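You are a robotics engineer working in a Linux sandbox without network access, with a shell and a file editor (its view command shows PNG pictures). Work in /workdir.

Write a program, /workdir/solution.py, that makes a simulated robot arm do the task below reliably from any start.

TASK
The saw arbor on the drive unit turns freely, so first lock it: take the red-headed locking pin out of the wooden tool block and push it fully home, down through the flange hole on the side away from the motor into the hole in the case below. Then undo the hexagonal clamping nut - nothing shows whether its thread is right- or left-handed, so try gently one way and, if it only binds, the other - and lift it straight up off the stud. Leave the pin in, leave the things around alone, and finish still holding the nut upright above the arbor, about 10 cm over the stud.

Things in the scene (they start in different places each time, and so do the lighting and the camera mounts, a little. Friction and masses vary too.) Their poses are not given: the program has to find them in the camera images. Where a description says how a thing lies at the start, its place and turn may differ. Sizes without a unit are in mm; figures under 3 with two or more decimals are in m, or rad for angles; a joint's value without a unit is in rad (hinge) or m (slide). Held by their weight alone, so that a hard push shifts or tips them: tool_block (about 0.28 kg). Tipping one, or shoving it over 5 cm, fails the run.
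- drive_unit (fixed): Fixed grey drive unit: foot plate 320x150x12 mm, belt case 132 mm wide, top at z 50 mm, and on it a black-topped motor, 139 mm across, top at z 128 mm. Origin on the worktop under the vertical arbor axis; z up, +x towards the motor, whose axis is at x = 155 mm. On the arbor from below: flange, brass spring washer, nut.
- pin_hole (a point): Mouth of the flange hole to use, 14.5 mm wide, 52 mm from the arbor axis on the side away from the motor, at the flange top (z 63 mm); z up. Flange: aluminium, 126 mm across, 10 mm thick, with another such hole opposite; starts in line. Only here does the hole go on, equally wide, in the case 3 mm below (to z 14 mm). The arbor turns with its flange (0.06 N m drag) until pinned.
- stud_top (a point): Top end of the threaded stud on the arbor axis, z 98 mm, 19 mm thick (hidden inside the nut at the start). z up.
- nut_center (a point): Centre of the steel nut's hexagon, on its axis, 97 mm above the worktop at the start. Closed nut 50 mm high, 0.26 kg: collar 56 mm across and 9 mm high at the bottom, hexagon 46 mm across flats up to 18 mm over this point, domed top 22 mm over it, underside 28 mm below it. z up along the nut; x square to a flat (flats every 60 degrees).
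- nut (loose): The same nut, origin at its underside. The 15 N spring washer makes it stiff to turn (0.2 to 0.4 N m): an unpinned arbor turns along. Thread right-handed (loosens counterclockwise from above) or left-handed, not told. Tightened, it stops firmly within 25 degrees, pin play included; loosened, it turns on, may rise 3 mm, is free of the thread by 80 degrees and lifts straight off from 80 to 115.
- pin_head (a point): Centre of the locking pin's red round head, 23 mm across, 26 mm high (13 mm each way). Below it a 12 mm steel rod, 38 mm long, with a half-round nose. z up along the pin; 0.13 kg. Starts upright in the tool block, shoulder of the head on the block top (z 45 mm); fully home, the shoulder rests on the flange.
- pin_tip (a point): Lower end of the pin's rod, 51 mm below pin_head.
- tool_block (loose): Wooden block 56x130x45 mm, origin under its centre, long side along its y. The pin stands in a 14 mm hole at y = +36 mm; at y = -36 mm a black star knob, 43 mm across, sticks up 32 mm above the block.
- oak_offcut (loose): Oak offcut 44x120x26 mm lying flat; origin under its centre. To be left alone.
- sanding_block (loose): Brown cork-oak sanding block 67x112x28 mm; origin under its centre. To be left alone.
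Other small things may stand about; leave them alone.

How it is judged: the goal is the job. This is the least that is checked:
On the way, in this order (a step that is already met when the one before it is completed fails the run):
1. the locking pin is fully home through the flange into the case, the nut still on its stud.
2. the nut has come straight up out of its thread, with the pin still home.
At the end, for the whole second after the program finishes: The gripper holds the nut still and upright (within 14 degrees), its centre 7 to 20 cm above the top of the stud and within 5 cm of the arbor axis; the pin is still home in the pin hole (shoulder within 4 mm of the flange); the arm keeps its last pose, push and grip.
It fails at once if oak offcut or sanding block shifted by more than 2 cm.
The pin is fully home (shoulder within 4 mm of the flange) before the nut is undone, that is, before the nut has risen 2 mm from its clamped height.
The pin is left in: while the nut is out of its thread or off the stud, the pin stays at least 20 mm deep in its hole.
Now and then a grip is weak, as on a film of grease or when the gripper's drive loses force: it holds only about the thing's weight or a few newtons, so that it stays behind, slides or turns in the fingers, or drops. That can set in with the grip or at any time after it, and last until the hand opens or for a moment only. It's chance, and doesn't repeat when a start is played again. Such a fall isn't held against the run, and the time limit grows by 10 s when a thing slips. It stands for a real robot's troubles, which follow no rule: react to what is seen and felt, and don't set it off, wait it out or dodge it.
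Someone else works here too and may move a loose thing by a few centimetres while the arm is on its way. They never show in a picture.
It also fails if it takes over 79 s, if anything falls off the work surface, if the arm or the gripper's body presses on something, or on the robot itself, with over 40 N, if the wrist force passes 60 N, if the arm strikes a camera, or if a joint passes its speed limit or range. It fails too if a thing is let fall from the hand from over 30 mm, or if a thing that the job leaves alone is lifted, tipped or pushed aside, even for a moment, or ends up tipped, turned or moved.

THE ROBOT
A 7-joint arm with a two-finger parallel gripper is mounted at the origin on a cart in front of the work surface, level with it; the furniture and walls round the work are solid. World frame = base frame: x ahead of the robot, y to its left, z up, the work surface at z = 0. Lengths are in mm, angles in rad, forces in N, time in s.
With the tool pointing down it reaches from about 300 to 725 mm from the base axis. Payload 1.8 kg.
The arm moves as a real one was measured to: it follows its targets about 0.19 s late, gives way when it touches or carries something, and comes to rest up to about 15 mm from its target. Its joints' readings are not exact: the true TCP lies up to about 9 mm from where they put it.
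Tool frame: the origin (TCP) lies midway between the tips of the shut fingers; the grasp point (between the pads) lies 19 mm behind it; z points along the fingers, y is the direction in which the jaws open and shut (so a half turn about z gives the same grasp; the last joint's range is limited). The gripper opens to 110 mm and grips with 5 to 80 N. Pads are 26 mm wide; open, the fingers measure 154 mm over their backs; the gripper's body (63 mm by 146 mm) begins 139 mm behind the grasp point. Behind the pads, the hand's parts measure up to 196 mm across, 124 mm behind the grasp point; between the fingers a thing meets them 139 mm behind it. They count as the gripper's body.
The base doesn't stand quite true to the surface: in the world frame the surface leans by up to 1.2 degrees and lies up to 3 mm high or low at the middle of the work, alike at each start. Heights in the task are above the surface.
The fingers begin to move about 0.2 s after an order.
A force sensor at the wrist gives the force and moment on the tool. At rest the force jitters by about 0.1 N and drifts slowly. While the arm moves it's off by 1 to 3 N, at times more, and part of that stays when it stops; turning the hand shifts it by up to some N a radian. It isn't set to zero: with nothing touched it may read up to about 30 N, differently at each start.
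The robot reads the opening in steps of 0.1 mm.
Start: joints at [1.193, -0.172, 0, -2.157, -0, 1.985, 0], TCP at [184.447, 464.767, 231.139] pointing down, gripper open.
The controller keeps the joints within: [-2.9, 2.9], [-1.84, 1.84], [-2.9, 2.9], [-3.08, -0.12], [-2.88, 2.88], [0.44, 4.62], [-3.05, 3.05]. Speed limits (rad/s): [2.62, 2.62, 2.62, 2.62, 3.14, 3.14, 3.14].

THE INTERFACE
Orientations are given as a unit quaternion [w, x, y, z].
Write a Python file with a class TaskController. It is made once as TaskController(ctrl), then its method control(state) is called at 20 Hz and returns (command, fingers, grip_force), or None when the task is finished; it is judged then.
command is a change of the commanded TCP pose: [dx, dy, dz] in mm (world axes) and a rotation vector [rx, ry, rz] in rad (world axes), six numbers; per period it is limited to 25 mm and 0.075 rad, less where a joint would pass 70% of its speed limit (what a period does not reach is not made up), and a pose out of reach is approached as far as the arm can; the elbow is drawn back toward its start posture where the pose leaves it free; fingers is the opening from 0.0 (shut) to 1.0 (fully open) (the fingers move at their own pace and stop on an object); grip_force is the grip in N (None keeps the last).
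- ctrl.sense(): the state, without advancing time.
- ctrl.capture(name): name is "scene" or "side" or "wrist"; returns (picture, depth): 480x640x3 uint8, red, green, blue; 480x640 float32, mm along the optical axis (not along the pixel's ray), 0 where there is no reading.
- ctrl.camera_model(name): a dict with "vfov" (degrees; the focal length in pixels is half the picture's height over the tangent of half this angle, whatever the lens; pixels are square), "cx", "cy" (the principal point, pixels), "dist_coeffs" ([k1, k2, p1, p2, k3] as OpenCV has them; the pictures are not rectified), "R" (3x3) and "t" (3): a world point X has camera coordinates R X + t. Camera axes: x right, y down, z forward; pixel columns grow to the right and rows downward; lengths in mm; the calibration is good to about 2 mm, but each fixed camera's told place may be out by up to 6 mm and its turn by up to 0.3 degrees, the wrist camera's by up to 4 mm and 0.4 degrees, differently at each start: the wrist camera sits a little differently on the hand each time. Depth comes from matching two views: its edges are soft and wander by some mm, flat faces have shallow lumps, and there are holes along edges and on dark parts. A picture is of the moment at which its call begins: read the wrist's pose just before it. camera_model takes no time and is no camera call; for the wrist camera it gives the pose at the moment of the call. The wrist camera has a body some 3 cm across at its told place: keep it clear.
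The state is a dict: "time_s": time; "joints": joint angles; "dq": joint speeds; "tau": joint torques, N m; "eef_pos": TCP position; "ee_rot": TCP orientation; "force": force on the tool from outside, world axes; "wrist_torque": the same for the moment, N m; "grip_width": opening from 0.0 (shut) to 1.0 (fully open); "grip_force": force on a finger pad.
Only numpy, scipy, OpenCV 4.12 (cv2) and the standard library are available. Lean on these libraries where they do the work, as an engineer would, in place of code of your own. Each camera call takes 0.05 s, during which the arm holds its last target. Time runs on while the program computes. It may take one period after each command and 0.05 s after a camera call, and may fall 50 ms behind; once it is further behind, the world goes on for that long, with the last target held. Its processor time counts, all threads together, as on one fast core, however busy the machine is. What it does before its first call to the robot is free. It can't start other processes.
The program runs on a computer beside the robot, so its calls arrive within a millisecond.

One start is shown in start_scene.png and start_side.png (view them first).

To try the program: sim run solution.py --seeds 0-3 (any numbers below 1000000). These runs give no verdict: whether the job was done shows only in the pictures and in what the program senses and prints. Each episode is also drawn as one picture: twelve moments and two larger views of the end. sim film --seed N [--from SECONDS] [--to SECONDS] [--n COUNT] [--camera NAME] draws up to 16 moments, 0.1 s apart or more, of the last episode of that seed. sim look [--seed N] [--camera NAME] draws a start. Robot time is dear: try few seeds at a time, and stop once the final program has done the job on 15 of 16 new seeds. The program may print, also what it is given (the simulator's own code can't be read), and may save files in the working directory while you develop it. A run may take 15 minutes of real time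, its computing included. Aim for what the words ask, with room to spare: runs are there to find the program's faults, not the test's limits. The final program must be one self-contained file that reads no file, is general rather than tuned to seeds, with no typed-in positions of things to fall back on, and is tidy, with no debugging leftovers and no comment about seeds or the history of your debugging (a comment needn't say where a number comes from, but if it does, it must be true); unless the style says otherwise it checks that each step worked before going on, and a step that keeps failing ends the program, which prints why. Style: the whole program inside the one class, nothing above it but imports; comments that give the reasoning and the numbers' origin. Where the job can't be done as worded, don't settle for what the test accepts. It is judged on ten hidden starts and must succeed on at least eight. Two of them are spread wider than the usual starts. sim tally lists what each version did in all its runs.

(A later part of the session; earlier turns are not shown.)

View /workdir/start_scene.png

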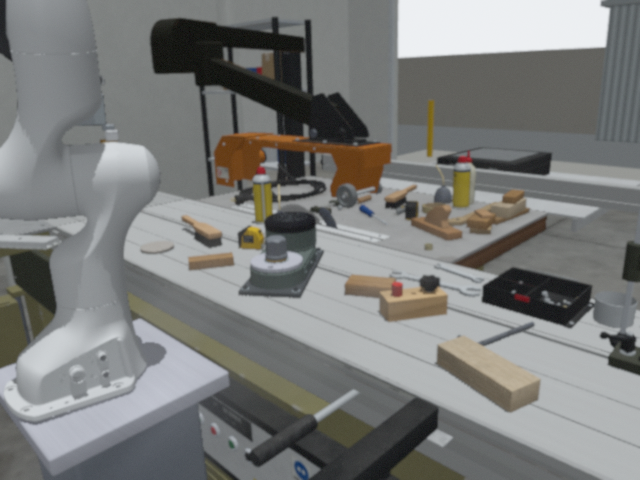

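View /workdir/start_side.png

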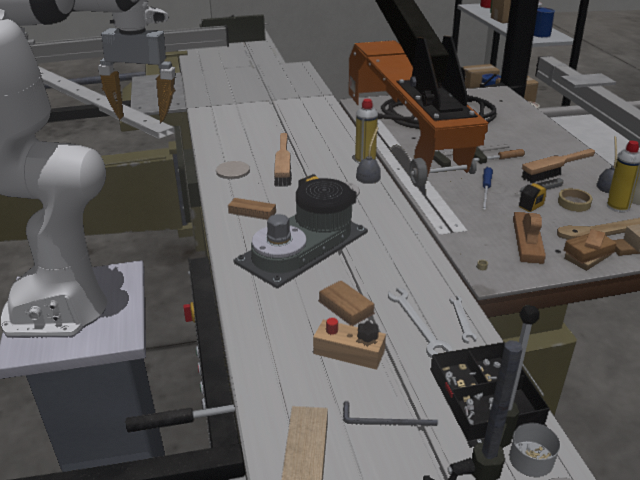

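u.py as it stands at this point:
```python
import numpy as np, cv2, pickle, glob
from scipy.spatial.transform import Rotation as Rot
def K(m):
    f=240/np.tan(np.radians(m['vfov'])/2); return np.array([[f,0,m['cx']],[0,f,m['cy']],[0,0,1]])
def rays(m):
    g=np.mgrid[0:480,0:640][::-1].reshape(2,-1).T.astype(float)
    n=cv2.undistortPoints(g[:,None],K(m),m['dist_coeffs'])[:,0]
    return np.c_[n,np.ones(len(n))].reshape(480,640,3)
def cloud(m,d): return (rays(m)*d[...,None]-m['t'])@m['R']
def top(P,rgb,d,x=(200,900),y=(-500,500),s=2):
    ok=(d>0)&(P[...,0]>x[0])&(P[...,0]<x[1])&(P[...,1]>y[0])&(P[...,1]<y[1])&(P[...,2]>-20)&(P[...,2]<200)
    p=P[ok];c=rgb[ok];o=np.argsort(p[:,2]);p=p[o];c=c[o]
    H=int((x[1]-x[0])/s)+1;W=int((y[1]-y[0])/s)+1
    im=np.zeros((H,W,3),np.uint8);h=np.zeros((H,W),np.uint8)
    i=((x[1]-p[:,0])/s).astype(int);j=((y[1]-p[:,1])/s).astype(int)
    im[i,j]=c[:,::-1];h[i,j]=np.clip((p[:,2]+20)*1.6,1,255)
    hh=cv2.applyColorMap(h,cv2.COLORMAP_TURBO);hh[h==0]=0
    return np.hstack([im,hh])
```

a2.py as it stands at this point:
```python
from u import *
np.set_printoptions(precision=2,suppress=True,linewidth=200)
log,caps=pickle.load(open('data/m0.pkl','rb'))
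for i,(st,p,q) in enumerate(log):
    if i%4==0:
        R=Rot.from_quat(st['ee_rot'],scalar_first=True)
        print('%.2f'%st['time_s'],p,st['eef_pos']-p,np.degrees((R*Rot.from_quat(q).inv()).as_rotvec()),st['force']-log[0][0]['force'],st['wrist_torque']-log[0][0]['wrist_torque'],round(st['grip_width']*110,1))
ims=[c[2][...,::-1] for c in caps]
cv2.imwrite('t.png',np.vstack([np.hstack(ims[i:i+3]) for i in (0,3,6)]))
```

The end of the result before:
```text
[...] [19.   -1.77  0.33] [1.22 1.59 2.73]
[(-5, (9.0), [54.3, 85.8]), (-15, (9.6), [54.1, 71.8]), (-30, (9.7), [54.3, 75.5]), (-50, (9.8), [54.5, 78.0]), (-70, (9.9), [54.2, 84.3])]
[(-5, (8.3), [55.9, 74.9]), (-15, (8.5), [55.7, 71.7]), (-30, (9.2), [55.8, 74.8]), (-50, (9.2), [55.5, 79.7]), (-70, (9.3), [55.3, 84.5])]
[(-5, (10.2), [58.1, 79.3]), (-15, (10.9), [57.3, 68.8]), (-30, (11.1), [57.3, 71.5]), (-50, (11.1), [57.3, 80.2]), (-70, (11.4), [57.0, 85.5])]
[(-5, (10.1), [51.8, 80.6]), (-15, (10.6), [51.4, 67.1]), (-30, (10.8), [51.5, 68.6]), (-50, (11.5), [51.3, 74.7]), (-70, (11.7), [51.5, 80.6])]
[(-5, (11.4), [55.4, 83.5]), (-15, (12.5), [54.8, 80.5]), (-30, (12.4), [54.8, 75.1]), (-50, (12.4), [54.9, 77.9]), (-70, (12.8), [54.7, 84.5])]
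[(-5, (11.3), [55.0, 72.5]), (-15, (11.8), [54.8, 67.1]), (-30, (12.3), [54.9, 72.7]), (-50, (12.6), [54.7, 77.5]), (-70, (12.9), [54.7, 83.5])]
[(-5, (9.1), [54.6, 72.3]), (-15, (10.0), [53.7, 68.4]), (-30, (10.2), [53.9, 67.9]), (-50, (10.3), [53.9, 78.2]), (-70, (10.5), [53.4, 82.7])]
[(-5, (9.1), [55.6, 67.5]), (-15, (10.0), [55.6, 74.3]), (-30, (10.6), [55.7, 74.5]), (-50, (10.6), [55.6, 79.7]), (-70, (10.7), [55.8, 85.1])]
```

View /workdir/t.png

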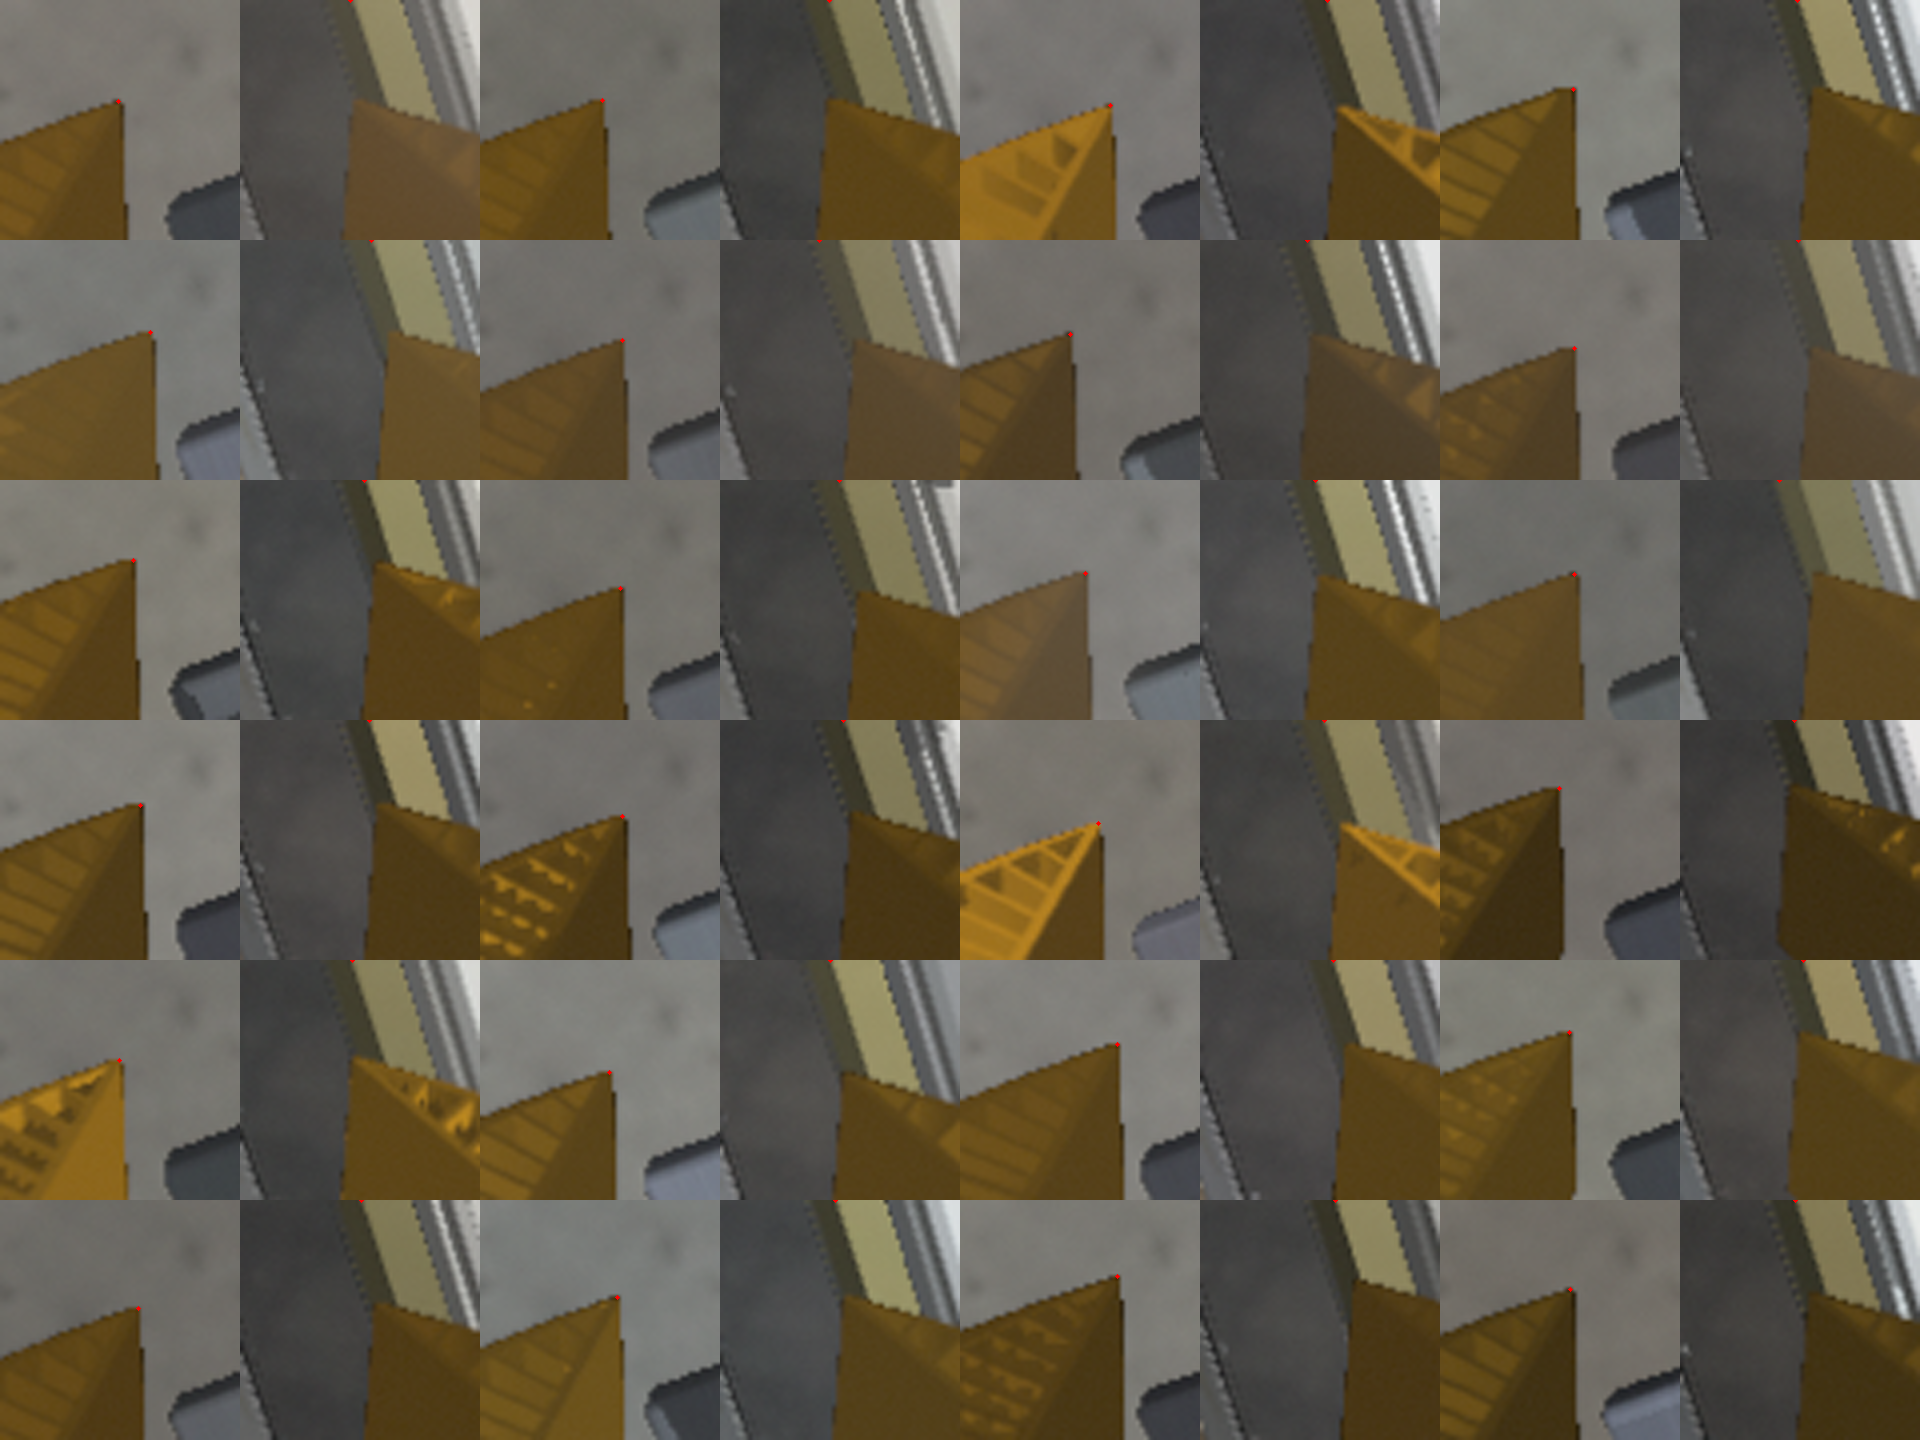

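```bash
cd /workdir; cat > a5.py <<'E'
from u import *
np.set_printoptions(precision=2,suppress=True,linewidth=200)
d=pickle.load(open(sorted(glob.glob('data/s*'))[2],'rb'));st=d['st'];m,rgb,dep=d['wrist']
R=Rot.from_quat(st['ee_rot'],scalar_first=True).as_matrix()
P=(cloud(m,dep)-st['eef_pos'])@R
Ps=cv2.blur(P,(5,5));n=np.cross(np.gradient(Ps,axis=0),np.gradient(Ps,axis=1));n/=np.linalg.norm(n,axis=-1,keepdims=True)+1e-9
k=(dep>0)&(dep<260)
im=(abs(n)*255*k[...,None]).astype(np.uint8)[...,::-1]
p=P[k];c=rgb[k][:,::-1]
a=np.full((800,1280,3),255,np.uint8)
a[np.clip((p[:,2]+180)*4,0,799).astype(int),np.clip((p[:,1]+110)*4,0,879).astype(int)]=c
a[np.clip((p[:,2]+180)*4,0,799).astype(int),np.clip((p[:,0]+30)*4+880,880,1279).astype(int)]=c
cv2.imwrite('t.png',np.vstack([np.hstack([im,rgb[...,::-1]])[200:],a]))
E
python3 a5.py
```

View /workdir/t.png

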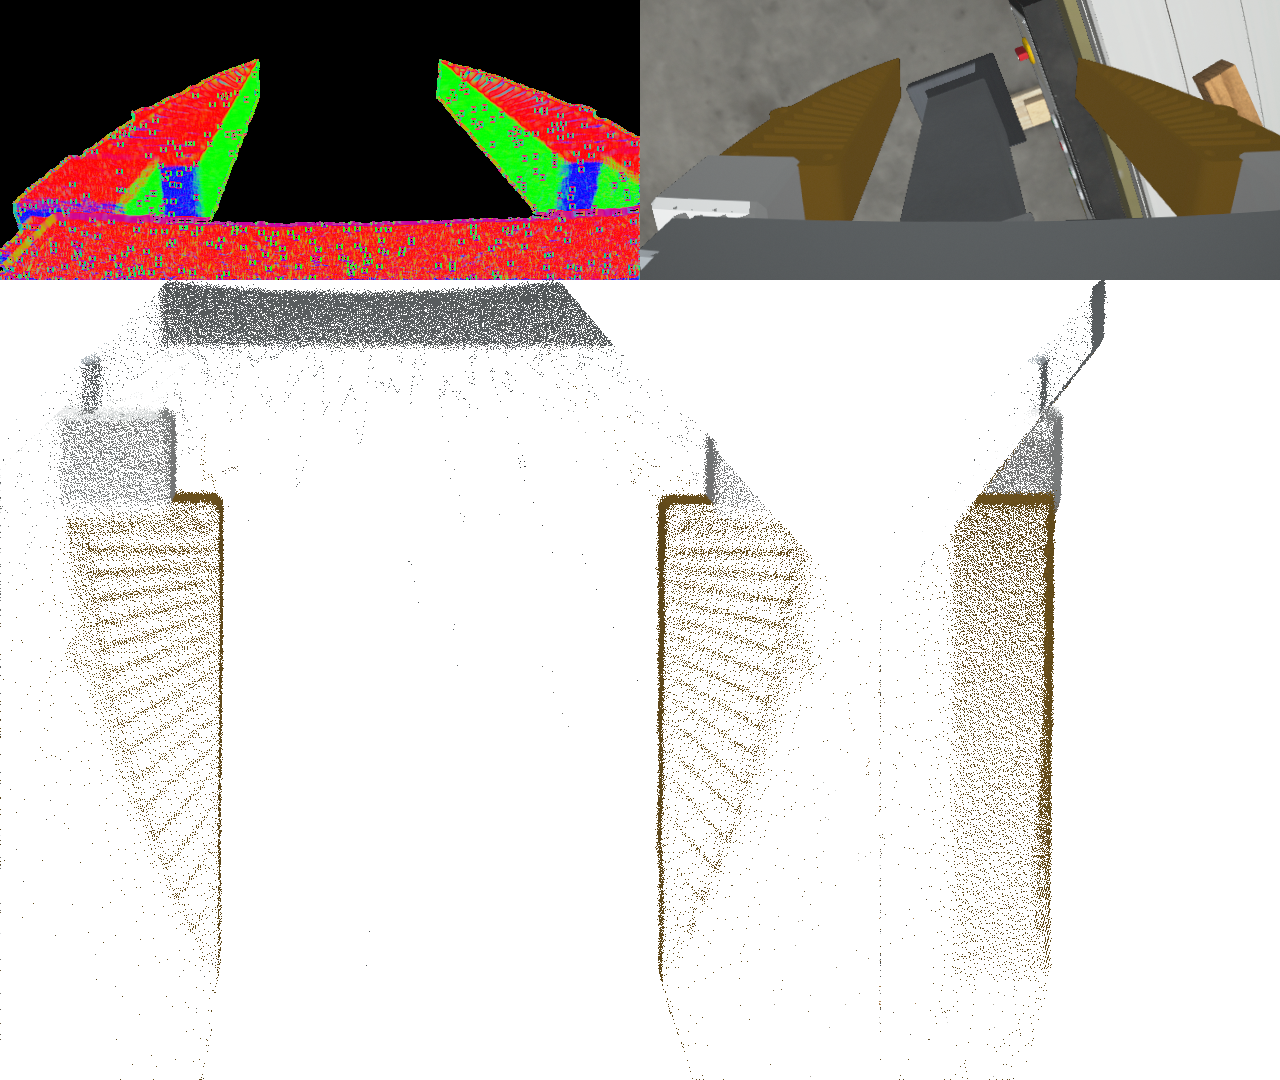

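```bash
cd /workdir; cat > solution.py <<'E'
from collections import deque
from types import SimpleNamespace

import cv2
import numpy as np
from scipy import ndimage, optimize
from scipy.spatial.transform import Rotation


class TaskController:
    DT = 0.05
    OPENING = 110.0
    FLANGE_Z, FLANGE_R, HOLE_ORBIT, HOLE_R = 63.0, 63.0, 52.0, 7.25
    MOTOR_Z, MOTOR_R, MOTOR_X = 128.0, 69.5, 155.0
    STUD_Z = 98.0
    NUT_TOP_Z, NUT_FLATS = 119.0, 46.0
    HEAD_R, HEAD_H, ROD = 11.5, 26.0, 38.0
    BLOCK_Z = 45.0
    PAD_X, LEDGE_Z = 12.5, -122.0
    UP = np.array([0.0, 0.0, 1.0])

    def __init__(self, ctrl):
        self.ctrl = ctrl
        self.rays = {}
        self.level, self.origin = Rotation.identity(), np.zeros(3)
        self.mount_error = np.zeros(3)
        self.opening, self.grip = self.OPENING, 40.0
        self.ref_pos = None
        self.script = self.job()

    def control(self, state):
        self.read(state)
        try:
            next(self.script)
        except StopIteration:
            return None
        except RuntimeError as reason:
            self.say(f"giving up: {reason}")
            return None
        return self.servo(), self.opening / self.OPENING, self.grip

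    def say(self, text):
        print(f"[{self.state['time_s']:5.1f} s] {text}")

    def read(self, state):
        self.state = state
        to_bench = self.level.inv()
        self.pos = to_bench.apply(state["eef_pos"] - self.origin)
        self.rot = to_bench * Rotation.from_quat(state["ee_rot"], scalar_first=True)
        self.wrench = to_bench.apply([state["force"], state["wrist_torque"]])
        self.width = state["grip_width"] * self.OPENING

    # ---- motion
    def start_servo(self):
        self.read(self.ctrl.sense())
        self.ref_pos, self.ref_rot = self.pos.copy(), self.rot
        self.sent_pos, self.sent_rot = self.pos.copy(), self.rot
        self.past = deque([(self.ref_pos, self.ref_rot)] * 5, maxlen=5)
        self.trim = np.zeros(6)
        self.stiff = np.ones(6)
        self.tare = self.wrench.copy()

    def servo(self):
        self.past.append((self.ref_pos.copy(), self.ref_rot))
        due_pos, due_rot = self.past[0]
        speed = (np.linalg.norm(self.ref_pos - due_pos)
                 + 100 * (self.ref_rot * due_rot.inv()).magnitude()) / (4 * self.DT)
        limit = np.repeat([4.0, 0.025], 3)
        error = np.clip(np.r_[due_pos - self.pos, (due_rot * self.rot.inv()).as_rotvec()], -limit, limit)
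        error *= self.stiff / (1 + (speed / 80) ** 2)
        self.trim = np.clip(self.trim + 4.0 * self.DT * error, -5 * limit, 5 * limit)
        offset = self.trim + 0.6 * error
        move = self.ref_pos + offset[:3] - self.sent_pos
        turn = (Rotation.from_rotvec(offset[3:]) * self.ref_rot * self.sent_rot.inv()).as_rotvec()
        move *= min(1, 24 / max(np.linalg.norm(move), 1e-9))
        turn *= min(1, 0.07 / max(np.linalg.norm(turn), 1e-9))
        self.sent_pos = self.sent_pos + move
        self.sent_rot = Rotation.from_rotvec(turn) * self.sent_rot
        return np.r_[self.level.apply(move), self.level.apply(turn)]

    @staticmethod
    def down(yaw):
        return Rotation.from_euler("xz", [np.pi, yaw])

    @staticmethod
    def heading(angle):
        return np.stack([np.cos(angle), np.sin(angle), np.zeros_like(angle)], axis=-1)

    @staticmethod
    def wrap(angle, period=2 * np.pi):
        return (angle + period / 2) % period - period / 2

    def yaw(self):
        x = self.rot.apply([1, 0, 0])
        return np.arctan2(x[1], x[0])

    def load(self):
        return self.wrench - self.tare

    def wait(self, seconds):
        for _ in range(round(seconds / self.DT)):
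            yield

    def move(self, pos, rot=None, speed=300.0, stop=None):
        p0, r0 = self.ref_pos.copy(), self.ref_rot
        turn = ((r0 if rot is None else rot) * r0.inv()).as_rotvec()
        seconds = 1.5 * max(np.linalg.norm(pos - p0) / speed, np.linalg.norm(turn) / 1.2, 0.2)
        for u in np.linspace(0, 1, int(np.ceil(seconds / self.DT)) + 1)[1:]:
            u = u * u * (3 - 2 * u)
            self.ref_pos = p0 + u * (pos - p0)
            self.ref_rot = Rotation.from_rotvec(u * turn) * r0
            yield
            if stop and stop():
                return False
        return True

    def settle(self, tolerance=1.0, timeout=1.5):
        calm = 0
        for _ in range(round(timeout / self.DT)):
            before = self.pos
            yield
            good = (np.linalg.norm(self.pos - self.ref_pos) < tolerance
                    and (self.rot * self.ref_rot.inv()).magnitude() < 0.01 * tolerance
                    and np.linalg.norm(self.pos - before) < 0.25)
            calm = calm + 1 if good else 0
            if calm >= 2:
                return

    def set_fingers(self, opening, grip):
        self.opening, self.grip = opening, grip
        yield from self.wait(0.35)
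        for _ in range(25):
            before = self.width
            yield
            if abs(self.width - before) < 0.15:
                return

    def halt(self):
        self.ref_pos = self.pos.copy()
        self.past.extend([(self.ref_pos.copy(), self.ref_rot)] * 5)

    def descend(self, z, speed, limit):
        self.tare = self.wrench.copy()
        pressed = lambda: self.load()[0, 2] > limit
        if (yield from self.move(np.r_[self.ref_pos[:2], z], speed=speed, stop=pressed)):
            for _ in range(5):
                yield
                if pressed():
                    break
            else:
                return True
        self.halt()
        return False

    # ---- cameras
    def look(self, name):
        self.read(self.ctrl.sense())
        model = self.ctrl.camera_model(name)
        rgb, depth = self.ctrl.capture(name)
        f = 240 / np.tan(np.radians(model["vfov"]) / 2)
        K = np.array([[f, 0, model["cx"]], [0, f, model["cy"]], [0, 0, 1]])
        dist = np.asarray(model["dist_coeffs"], float)
        if name not in self.rays:
            x, y = cv2.initUndistortRectifyMap(np.eye(3), None, None, np.eye(3), (640, 480), cv2.CV_32FC1)
            flat = cv2.undistortPoints(np.dstack([x, y]).reshape(-1, 1, 2), K, dist)
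            self.rays[name] = np.dstack([flat.reshape(480, 640, 2), np.ones((480, 640), np.float32)])
        R = model["R"] @ self.level.as_matrix()
        eye = self.level.inv().apply(-model["R"].T @ model["t"] - self.origin)
        if name == "wrist":
            eye -= self.rot.apply(self.mount_error)
        rays = cv2.transform(self.rays[name], R.T)
        points = rays * np.where(depth > 0, depth, np.nan)[..., None] + eye.astype(np.float32)
        return SimpleNamespace(rgb=rgb, points=points, rays=rays, eye=eye, R=R, K=K, dist=dist,
                               pos=self.pos, rot=self.rot)

    @staticmethod
    def sample(view, image, points):
        pixels = cv2.projectPoints((points.reshape(-1, 3) - view.eye) @ view.R.T,
                                   np.zeros(3), np.zeros(3), view.K, view.dist)[0][:, 0]
        return ndimage.map_coordinates(image, pixels.T[::-1], order=1, mode="nearest").reshape(points.shape[:-1])

    @staticmethod
    def near(view, centre, radius):
        p = view.points
        return p[(p[..., 0] - centre[0]) ** 2 + (p[..., 1] - centre[1]) ** 2 < radius ** 2].astype(float)

    def calibrate_mount(self):
        view = self.look("wrist")
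        p = view.points[240:].reshape(-1, 3)
        p = view.rot.inv().apply(p[np.isfinite(p[:, 0])] - view.pos)
        half = self.width / 2
        error = np.zeros(3)
        for _ in range(3):
            x, y, z = (p - error).T
            pad = (z > -70) & (z < -20) & (abs(x) < 6) & (abs(abs(y) - half) < 7)
            front = (z > -100) & (z < -50) & (abs(abs(y) - half - 9) < 5) & (abs(x - self.PAD_X) < 7)
            ledge = (abs(z - self.LEDGE_Z) < 8) & (abs(abs(y) - half - 6) < 2.5) & (abs(x - 3) < 5)
            if min((pad & (y > 0)).sum(), (pad & (y < 0)).sum(), front.sum(), ledge.sum()) < 30:
                raise RuntimeError("the wrist camera does not see the fingers")
            error += [np.median(x[front]) - self.PAD_X,
                      (np.median(y[pad & (y > 0)]) + np.median(y[pad & (y < 0)])) / 2,
                      np.median(z[ledge]) - self.LEDGE_Z]
        self.mount_error = error

    def level_bench(self):
        p = self.look("side").points[::2, ::2].reshape(-1, 3).astype(float)
        reach = np.hypot(p[:, 0], p[:, 1])
        p = p[(reach > 330) & (reach < 750) & (p[:, 0] > 250) & (abs(p[:, 2]) < 25)]
        if len(p) < 1000:
            raise RuntimeError("the side camera does not see the worktop")
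        A, keep = np.c_[p[:, :2], np.ones(len(p))], np.ones(len(p), bool)
        for band in (10, 6, 4, 3, 3):
            plane = np.linalg.lstsq(A[keep], p[keep, 2], rcond=None)[0]
            keep = abs(A @ plane - p[:, 2]) < band
        self.level = Rotation.from_rotvec([plane[1], -plane[0], 0])
        self.origin = plane[2] * self.UP

    def find_unit(self, views):
        cell, span = 5.0, 1000.0
        p = np.vstack([v.points.reshape(-1, 3) for v in views])
        p = p[(p[:, 2] > 55) & (p[:, 2] < 140)]
        edges = np.arange(0, span + 1, cell), np.arange(-span, span + 1, cell)
        radius = cell * np.hypot(*np.mgrid[-14:15, -14:15])

        def cover(z, band, inner, outer):
            seen = np.histogram2d(*p[abs(p[:, 2] - z) < band, :2].T, edges)[0] > 0
            shape = ((radius >= inner) & (radius <= outer)).astype(np.float32)
            return cv2.filter2D(seen.astype(np.float32), -1, shape / shape.sum())

        arbor = cover(self.NUT_TOP_Z - 5, 9, 0, 25) * cover(self.FLANGE_Z, 5, 33, self.FLANGE_R)
        motor = cover(self.MOTOR_Z, 7, 0, self.MOTOR_R)
        cells = np.argwhere(arbor > 0.5 * arbor.max())
        yaws = np.radians(np.arange(-180, 180, 2.0))
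        at = cells[:, None] + self.heading(yaws)[:, :2] * self.MOTOR_X / cell
        score = arbor[tuple(cells.T)][:, None] * ndimage.map_coordinates(motor, at.transpose(2, 0, 1), order=1)
        if score.size == 0 or score.max() < 0.05:
            raise RuntimeError("the drive unit is not in view")
        i, j = np.unravel_index(score.argmax(), score.shape)
        return np.r_[(cells[i] + 0.5) * cell - [0, span], self.FLANGE_Z], yaws[j]

    @staticmethod
    def red_blobs(view, least):
        r, g, b = np.moveaxis(view.rgb.astype(np.int16), -1, 0)
        red = (r - np.maximum(g, b) > 2 * abs(g - b) + 18) & (r > 1.3 * g)
        _, labels, stats, _ = cv2.connectedComponentsWithStats(red.astype(np.uint8))
        blobs = []
        for label in np.flatnonzero(stats[1:, cv2.CC_STAT_AREA] >= least) + 1:
            mask = labels == label
            p = view.points[mask].astype(float)
            p = p[np.isfinite(p[:, 0])]
            if len(p) >= least / 2:
                blobs.append(SimpleNamespace(points=p, centre=np.median(p, axis=0), rays=view.rays[mask]))
        return blobs

    def find_pin(self, views):
        for view in views:
            found = []
            for blob in self.red_blobs(view, 20):
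                c = blob.centre
                if abs(c[2] - self.BLOCK_Z - self.HEAD_H / 2) < 17 and 250 < np.hypot(*c[:2]) < 800:
                    found.append(((abs(self.near(view, c, 40)[:, 2] - self.BLOCK_Z) < 5).sum(), c))
            if found:
                return np.r_[max(found, key=lambda f: f[0])[1][:2], self.BLOCK_Z + self.HEAD_H]
        raise RuntimeError("the pin is not in view")

    def measure_head(self, view, guess, radius):
        blobs = [b for b in self.red_blobs(view, 150) if np.linalg.norm(b.centre - guess) < radius]
        if not blobs:
            return None
        blob = min(blobs, key=lambda b: np.linalg.norm(b.centre - guess))
        z = blob.points[:, 2]
        top = np.median(z[abs(z - np.percentile(z, 80)) < 2.5])
        outline = (view.eye + blob.rays * ((top - view.eye[2]) / blob.rays[:, 2:]))[:, :2]
        away = blob.centre - view.eye
        sides = self.heading(np.arctan2(away[1], away[0]) + np.linspace(-1.5, 1.5, 15))[:, :2]
        extent = (outline @ sides.T).max(axis=0) - self.HEAD_R
        fit = optimize.least_squares(lambda c: sides @ c - extent, blob.centre[:2], loss="soft_l1", f_scale=0.4)
        if np.median(abs(fit.fun)) > 1.5:
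            return None
        return np.r_[fit.x, top]

    @staticmethod
    def brightness(view):
        return cv2.GaussianBlur(np.log(view.rgb.mean(axis=2, dtype=np.float32) + 10), (0, 0), 0.7)

    def measure_flange(self, view, guess):
        p = self.near(view, guess, 58)
        top = p[abs(p[:, 2] - guess[2] - self.NUT_TOP_Z + self.FLANGE_Z) < 18]
        centre = np.median(top, axis=0) if len(top) > 500 else guess
        p = self.near(view, centre, 56)
        z = p[(np.linalg.norm(p[:, :2] - centre[:2], axis=1) > 38) & (abs(p[:, 2] - guess[2]) < 18), 2]
        if len(z) < 1000:
            return None
        centre = np.r_[centre[:2], np.median(z)]
        image = self.brightness(view)
        spokes = self.heading(np.radians(np.arange(0, 360, 3.0)))
        for band in (6.0, 2.0):
            radii = self.FLANGE_R + np.arange(-band, band + 0.1, 0.25)
            profile = self.sample(view, image, centre + spokes[:, None] * radii[:, None])
            edge = radii[np.gradient(profile, axis=1).argmin(axis=1)]
            fit = optimize.least_squares(lambda c: spokes[:, :2] @ c[:2] + c[2] - edge,
                                         [0, 0, np.median(edge)], loss="cauchy", f_scale=0.4)
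            centre[:2] += fit.x[:2]
        self.dbg = (fit.x[2], np.mean(abs(fit.fun) < 0.6))
        if np.mean(abs(fit.fun) < 0.6) < 0.4 or abs(fit.x[2] - self.FLANGE_R) > 1.5:
            return None
        return centre

    def measure_holes(self, view, centre, guess):
        angles = guess + np.radians(np.arange(-30, 30, 0.25))
        spokes = self.heading(np.radians(np.arange(0, 360, 15.0)))
        image = self.brightness(view)
        score = 0
        for side in (-1, 1):
            holes = centre + side * self.HOLE_ORBIT * self.heading(angles)[:, None]
            inner, outer = (self.sample(view, image, holes + r * spokes) for r in (self.HOLE_R - 1, self.HOLE_R + 1))
            score = score + np.clip(outer - inner, -0.4, 0.4).mean(axis=1) / 2
        self.dbg += (score.max(),)
        return angles[score.argmax()] if score.max() > 0.08 else None

    def measure_nut(self, view, guess):
        p = self.near(view, guess, 45)
        p = p[abs(p[:, 2] - guess[2]) < 15]
        if len(p) < 500:
            return None
        top = np.percentile(p[:, 2], 80)
        centre = np.r_[np.mean(p[p[:, 2] > top - 8, :2], axis=0), top - 4]
        angles = np.radians(np.arange(0, 360, 3.0))
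        spokes = self.heading(angles)
        radii = np.arange(16, 34, 0.25)
        high = (view.points[..., 2] > top - 14).astype(np.float32)
        high = cv2.morphologyEx(high, cv2.MORPH_CLOSE, np.ones((3, 3), np.uint8))
        edge = radii[0] + 0.25 * self.sample(view, high, centre + spokes[:, None] * radii[:, None]).sum(axis=1)

        def misfit(c):
            return spokes[:, :2] @ c[:2] + c[2] / np.cos(self.wrap(angles - c[3], np.pi / 3)) - edge

        start = np.angle(-(edge * np.exp(6j * angles)).sum()) / 6
        fit = optimize.least_squares(misfit, [0, 0, self.NUT_FLATS / 2, start], loss="soft_l1", f_scale=0.5)
        self.dbg += (fit.x[2], np.median(abs(fit.fun)))
        if abs(fit.x[2] - self.NUT_FLATS / 2) > 2.5 or np.median(abs(fit.fun)) > 1.2:
            return None
        return np.r_[centre[:2] + fit.x[:2], top], fit.x[3]

    # ---- the job
    def hand_yaw(self, yaw, period):
        ahead = np.arctan2(self.arbor[1], self.arbor[0])
        return ahead + self.wrap(yaw - ahead, period)

    def view_from(self, target, yaw, z):
        rot = self.down(yaw)
        yield from self.move(np.r_[(target - rot.apply(self.eye_in_hand))[:2], z], rot)
        yield from self.settle(3.0)
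        return self.look("wrist")

    def survey_unit(self):
        for attempt in range(3):
            view = yield from self.view_from(self.arbor, self.work_yaw + 0.3 * attempt, 150)
            centre = self.measure_flange(view, self.arbor)
            angle = None if centre is None else self.measure_holes(view, centre, self.hole_angle)
            if angle is not None:
                self.arbor, self.hole_angle = centre, angle
                self.say(f"arbor {centre.round(1)} {np.degrees(angle):.1f} {self.dbg}")
                return view
        raise RuntimeError("cannot make out the flange and its holes")

    def job(self):
        self.calibrate_mount()
        self.level_bench()
        views = [self.look("side"), self.look("scene")]
        self.arbor, self.hole_angle = self.find_unit(views)
        pin = self.find_pin(views)
        self.say(f"mount {self.mount_error.round(1)} unit {self.arbor} {np.degrees(self.hole_angle)} pin {pin}")
        view = self.look("wrist")
        self.eye_in_hand = view.rot.inv().apply(view.eye - view.pos)
        self.work_yaw = self.hand_yaw(self.hole_angle, np.pi)
        self.start_servo()
        yield from self.move(np.r_[(self.arbor - self.down(self.work_yaw).apply(self.eye_in_hand))[:2], 190], self.down(self.work_yaw), 400)
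        yield from self.survey_unit()
        self.opening = 46
        rot = self.down(self.work_yaw)
        view = yield from self.view_from(pin + rot.apply([30, 0, 0]), self.work_yaw, 150)
        pin = self.measure_head(view, pin, 80)
        self.say(f"pin {pin}")
        yield from self.move(pin + 15 * self.UP, speed=150)
        yield from self.settle(1.5)
        pin = self.measure_head(self.look("wrist"), pin, 80)
        self.say(f"pin {pin}")
        yield from self.move(pin + 10 * self.UP)
        ok = yield from self.descend(pin[2] - 21, 45, 8)
        yield from self.settle()
        yield from self.set_fingers(0, 40)
        self.say(f"gripped {ok} {self.width} {self.measure_head(self.look('wrist'), pin, 80)}")
        yield from self.move(self.ref_pos + 45 * self.UP, speed=40)
        yield from self.move(np.r_[self.ref_pos[:2], 175])
        yield from self.move(np.r_[(self.arbor - rot.apply(self.eye_in_hand))[:2], 175])
        view = yield from self.survey_unit()
        head = self.measure_head(view, view.pos + 21 * self.UP, 30)
        held = view.rot.inv().apply(head - view.pos)
        self.say(f"held {held}")
        hole = self.arbor - self.HOLE_ORBIT * self.heading(self.hole_angle)
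        home = hole + self.HEAD_H * self.UP - rot.apply(held)
        yield from self.move(home + 75 * self.UP, rot)
        yield from self.move(home + 45 * self.UP, speed=60)
        yield from self.settle()
        self.look("wrist")
        ok = yield from self.descend(home[2] - 3, 25, 10)
        self.say(f"inserted {ok} {self.pos - home}")
        self.ref_pos = self.ref_pos + 0.5 * self.UP
        yield from self.set_fingers(46, 40)
        yield from self.move(np.r_[self.ref_pos[:2], 150], speed=150)
        view = yield from self.survey_unit()
        self.say(f"pin at {self.measure_head(view, hole + 26 * self.UP, 30) - hole}")
        nut, flat = self.measure_nut(view, self.arbor + 56 * self.UP)
        self.say(f"nut {nut - self.arbor} {np.degrees(flat)} {self.dbg}")
        yaw = self.hand_yaw(flat + np.pi / 2, np.pi / 3)
        self.opening = 66
        yield from self.move(np.r_[self.arbor[:2], nut[2] + 15], self.down(yaw), 150)
        yield from self.settle(1.5)
        ok = yield from self.descend(nut[2] - 27, 45, 8)
        yield from self.settle()
        self.tare = self.wrench.copy()
        yield from self.set_fingers(0, 60)
        self.say(f"nut gripped {ok} {self.width} {self.load()}")
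        self.look("wrist")
        self.stiff[:] = [0, 0, 0, 1, 1, 0]
        for sign in (1, -1):
            angle = self.wrap(self.yaw() - yaw)
            while sign * self.wrap(self.yaw() - yaw) < np.radians(96):
                angle += sign * self.DT * (0.3 if sign * angle < 0.6 else 0.6)
                self.ref_rot = self.down(yaw + angle)
                f = self.load()[0]
                self.trim[:3] += self.DT * 1.5 * (f - np.clip(f, -3, 3))
                yield
                if -sign * self.load()[1, 2] > 0.9:
                    self.say(f"binds at {np.degrees(self.wrap(self.yaw() - yaw))}")
                    break
            else:
                break
        self.ref_rot = self.down(yaw + sign * np.radians(99))
        yield from self.wait(0.4)
        self.halt()
        self.stiff[:] = 1
        self.tare = self.wrench.copy()
        ok = yield from self.move(self.ref_pos + 40 * self.UP, speed=30, stop=lambda: self.load()[0, 2] < -20)
        self.say(f"lift {ok}")
        if ok:
            self.look("wrist")
            yield from self.move(self.ref_pos + 70 * self.UP, speed=100)
            yield from self.settle(2)
            self.look("wrist")
E
cat > devtail.py <<'E'

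import pickle as _pk, os as _os, zlib as _z, traceback as _tb
_Base = TaskController
class _Ctl:
    def __init__(s,c): s.c=c; s.caps=[]
    def sense(s): return s.c.sense()
    def camera_model(s,n): return s.c.camera_model(n)
    def capture(s,n):
        st=s.c.sense(); m=s.c.camera_model(n); r=s.c.capture(n); s.caps.append((n,st,m)+tuple(r)); return r
class TaskController(_Base):
    def __init__(s,c):
        s._c=_Ctl(c); s._log=[]; s._id='%05d'%(int(abs(c.camera_model('side')['t'][0])*1000)%100000); super().__init__(s._c)
    def control(s,st):
        try: out=super().control(st)
        except Exception: print(_tb.format_exc()); out=None
        if s.ref_pos is not None:
            s._log.append(dict(t=s.state['time_s'],pos=s.pos.copy(),ref=s.ref_pos.copy(),rerr=(s.rot*s.ref_rot.inv()).as_rotvec(),yaw=s.yaw(),w=s.wrench.copy(),load=s.load(),width=s.width,gf=st['grip_force'],trim=s.trim.copy(),q=st['joints']))
        if out is None or st['time_s']>77.5 and not hasattr(s,'_d'):
            s._d=1;print('log',s._id); _pk.dump(dict(log=s._log,caps=s._c.caps,level=s.level,origin=s.origin,mount=s.mount_error),open('data/r%s.pkl'%s._id,'wb'))
        return out
E
cat > go.sh <<'E'
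cat solution.py devtail.py $2 > dev.py; sim run dev.py --seeds $1
E
cat > off.py <<'E'
from u import *
import solution
np.set_printoptions(precision=2,suppress=True,linewidth=220)
class Fake:
    def set(s,cap): s.cap=cap
    def sense(s): return s.cap[1]
    def camera_model(s,n): return s.cap[2]
    def capture(s,n): return s.cap[3:]
def load(i):
    d=pickle.load(open(i if '/' in i else 'data/r%s.pkl'%i,'rb'));f=Fake();c=solution.TaskController(f)
    c.level,c.origin,c.mount_error=d['level'],d['origin'],d['mount']
    def view(k): f.set(d['caps'][k]);return c.look(d['caps'][k][0])
    return d,c,view
E
cat > a6.py <<'E'
from off import *
import time
for fn in sorted(glob.glob('data/s*')):
    d=pickle.load(open(fn,'rb'));f=Fake();c=solution.TaskController(f)
    S=lambda n:f.set((n,d['st'])+d[n])
    t=time.process_time()
    S('wrist');c.calibrate_mount();S('side');c.level_bench();v=[c.look('side')];S('scene');v.append(c.look('scene'))
    print(c.mount_error,c.find_unit(v),c.find_pin(v),time.process_time()-t)
log,caps=pickle.load(open('data/m0.pkl','rb'))
for cap in caps[:4]:
    f.set(('wrist',)+cap);t=time.process_time();v=c.look('wrist');ce=c.measure_flange(v,np.array([560,-20,63.]));print(ce,c.measure_holes(v,ce,0.1),c.measure_nut(v,ce+[0,0,56]),np.array(c.dbg),time.process_time()-t)
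E
python3 a6.py
```

```text
[-3.5   0.73 -0.93] (array([512.5,  82.5,  63. ]), np.float64(0.17453292519943295)) [ 530.73 -214.59   71.  ] 0.44677937899999987
[-1.6  -2.85 -2.85] (array([622.5,  87.5,  63. ]), np.float64(0.7330382858376184)) [ 496.17 -116.49   71.  ] 0.430993956
[-0.3   0.08 -3.42] (array([502.5,  57.5,  63. ]), np.float64(0.4886921905584123)) [ 554.07 -221.49   71.  ] 0.4168310089999998
[-2.51  1.08 -2.77] (array([557.5, -17.5,  63. ]), np.float64(0.17453292519943295)) [ 448.08 -247.08   71.  ] 0.42476479599999983
[570.74 -15.08  71.47] 0.16108652381980154 (array([569.95, -12.62, 128.33]), np.float64(0.1746462370531824)) [62.85  0.93  0.33 23.21  0.7 ] 0.036350224999999625
[570.19 -12.48  71.14] 0.16108652381980154 (array([568.75, -10.07, 128.19]), np.float64(0.17131048267669036)) [62.86  0.92  0.33 23.67  0.68] 0.03322599299999984
[570.05 -11.83  71.06] 0.16108652381980154 (array([568.36,  -9.26, 128.12]), np.float64(0.17546682163994617)) [62.86  0.96  0.33 23.53  0.66] 0.03381900300000007
[570.1  -12.34  71.  ] 0.16544984694978737 (array([569.56,  -9.81, 127.87]), np.float64(0.13290698990601252)) [62.85  0.79  0.28 23.65  0.62] 0.03506149400000025
```

```bash
cd /workdir; bash go.sh 0-1
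```

```text
seed 0: ran (44.4 s)
  peaks (forces smoothed over 0.04 s; joint_speed as a share of its limit): {'wrist_N': 7.93, 'joint_speed': 0.29}
  printed:
    [  0.1 s] mount [-2.5  1.1 -2.8] unit [557.5 -12.5  63. ] 8.0 pin [ 448.3147583  -246.46844482   71.        ]
    [  4.2 s] arbor [568.2 -14.3  69.6] 9.2 (np.float64(62.59238272873516), np.float64(0.9666666666666667), np.float32(0.4))
    [  7.0 s] pin [ 453.20110794 -250.72363208   76.82330322]
    [  9.3 s] pin [ 454.92725041 -248.77560253   77.37889099]
    [ 12.9 s] gripped True 19.67058823529412 [ 455.80213716 -248.08794012   77.36653137]
    [ 18.0 s] arbor [568.  -14.7  69.5] 9.2 (np.float64(62.55326335621798), np.float64(0.9916666666666667), np.float32(0.38006127))
    [ 18.0 s] held [ -0.395514    -0.69283247 -20.96036043]
    [ 23.9 s] inserted True [ 0.1439037   1.20913913 -0.4657006 ]
    [ 26.6 s] arbor [568.1 -14.6  69.6] 14.0 (np.float64(62.52849363177273), np.float64(0.9416666666666667), np.float32(0.13840874))
    [ 26.6 s] pin at [-0.29952112 -1.93760327 25.71438599]
    [ 26.6 s] nut [-0.62270167  1.12777318 56.75635681] 12.806901075417404 (np.float64(62.52849363177273), np.float64(0.9416666666666667), np.float32(0.13840874), np.float64(22.56359596938391), np.float64(0.22332206005021682))
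    [ 32.4 s] nut gripped True 43.482352941176465 [[-3.4572048  -0.00829978  0.88244003]
     [-0.16189884  1.18744907 -0.03598815]]
    [ 33.6 s] binds at 15.163764344600272
    [ 41.0 s] lift True
    log 33107
seed 1: ran (41.45 s)
  peaks (forces smoothed over 0.04 s; joint_speed as a share of its limit): {'wrist_N': 7.79, 'joint_speed': 0.3}
  printed:
    [  0.1 s] mount [-1.6 -2.8 -2.9] unit [622.5  92.5  63. ] 40.0 pin [ 496.0994873  -115.89440918   71.        ]
    [  4.2 s] arbor [626.2  91.8  69.8] 41.2 (np.float64(62.12518947227288), np.float64(1.0), np.float32(0.3443873))
    [  6.9 s] pin [ 498.15256589 -112.11944948   76.56207275]
    [  8.9 s] pin [ 499.38736617 -109.07126532   77.05836487]
    [ 12.4 s] gripped True 19.56705882352941 [ 500.19332566 -108.34974886   76.97293091]
    [ 17.1 s] arbor [626.8  91.6  70. ] 41.2 (np.float64(62.15462342816293), np.float64(0.9416666666666667), np.float32(0.34743202))
    [ 17.1 s] held [ 8.39019019e-03 -5.31132616e-01 -2.06217051e+01]
    [ 22.9 s] inserted True [ 0.60026832  1.89157629 -0.26742827]
    [ 25.6 s] arbor [626.6  91.6  69.9] 44.7 (np.float64(62.156282204291216), np.float64(0.8916666666666667), np.float32(0.1749651))
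    [ 25.6 s] pin at [ 0.36774742 -0.66588101 25.86785889]
    [ 25.6 s] nut [-0.69606536  1.17224236 56.39850464] -14.65547851767874 (np.float64(62.156282204291216), np.float64(0.8916666666666667), np.float32(0.1749651), np.float64(22.521752212743575), np.float64(0.19458290329748706))
    [ 29.4 s] nut gripped True 43.482352941176465 [[-7.20801962e-01 -8.74192553e-01  2.44789963e+00]
     [-3.36730516e-01  1.62899823e-01  2.32569791e-03]]
    [ 30.7 s] binds at 15.63031183403327
    [ 38.1 s] lift True
    log 40993
seed 0 drawn, picture: /workdir/pics/film_7_0.png
seed 1 drawn, picture: /workdir/pics/film_7_1.png
2 run
```

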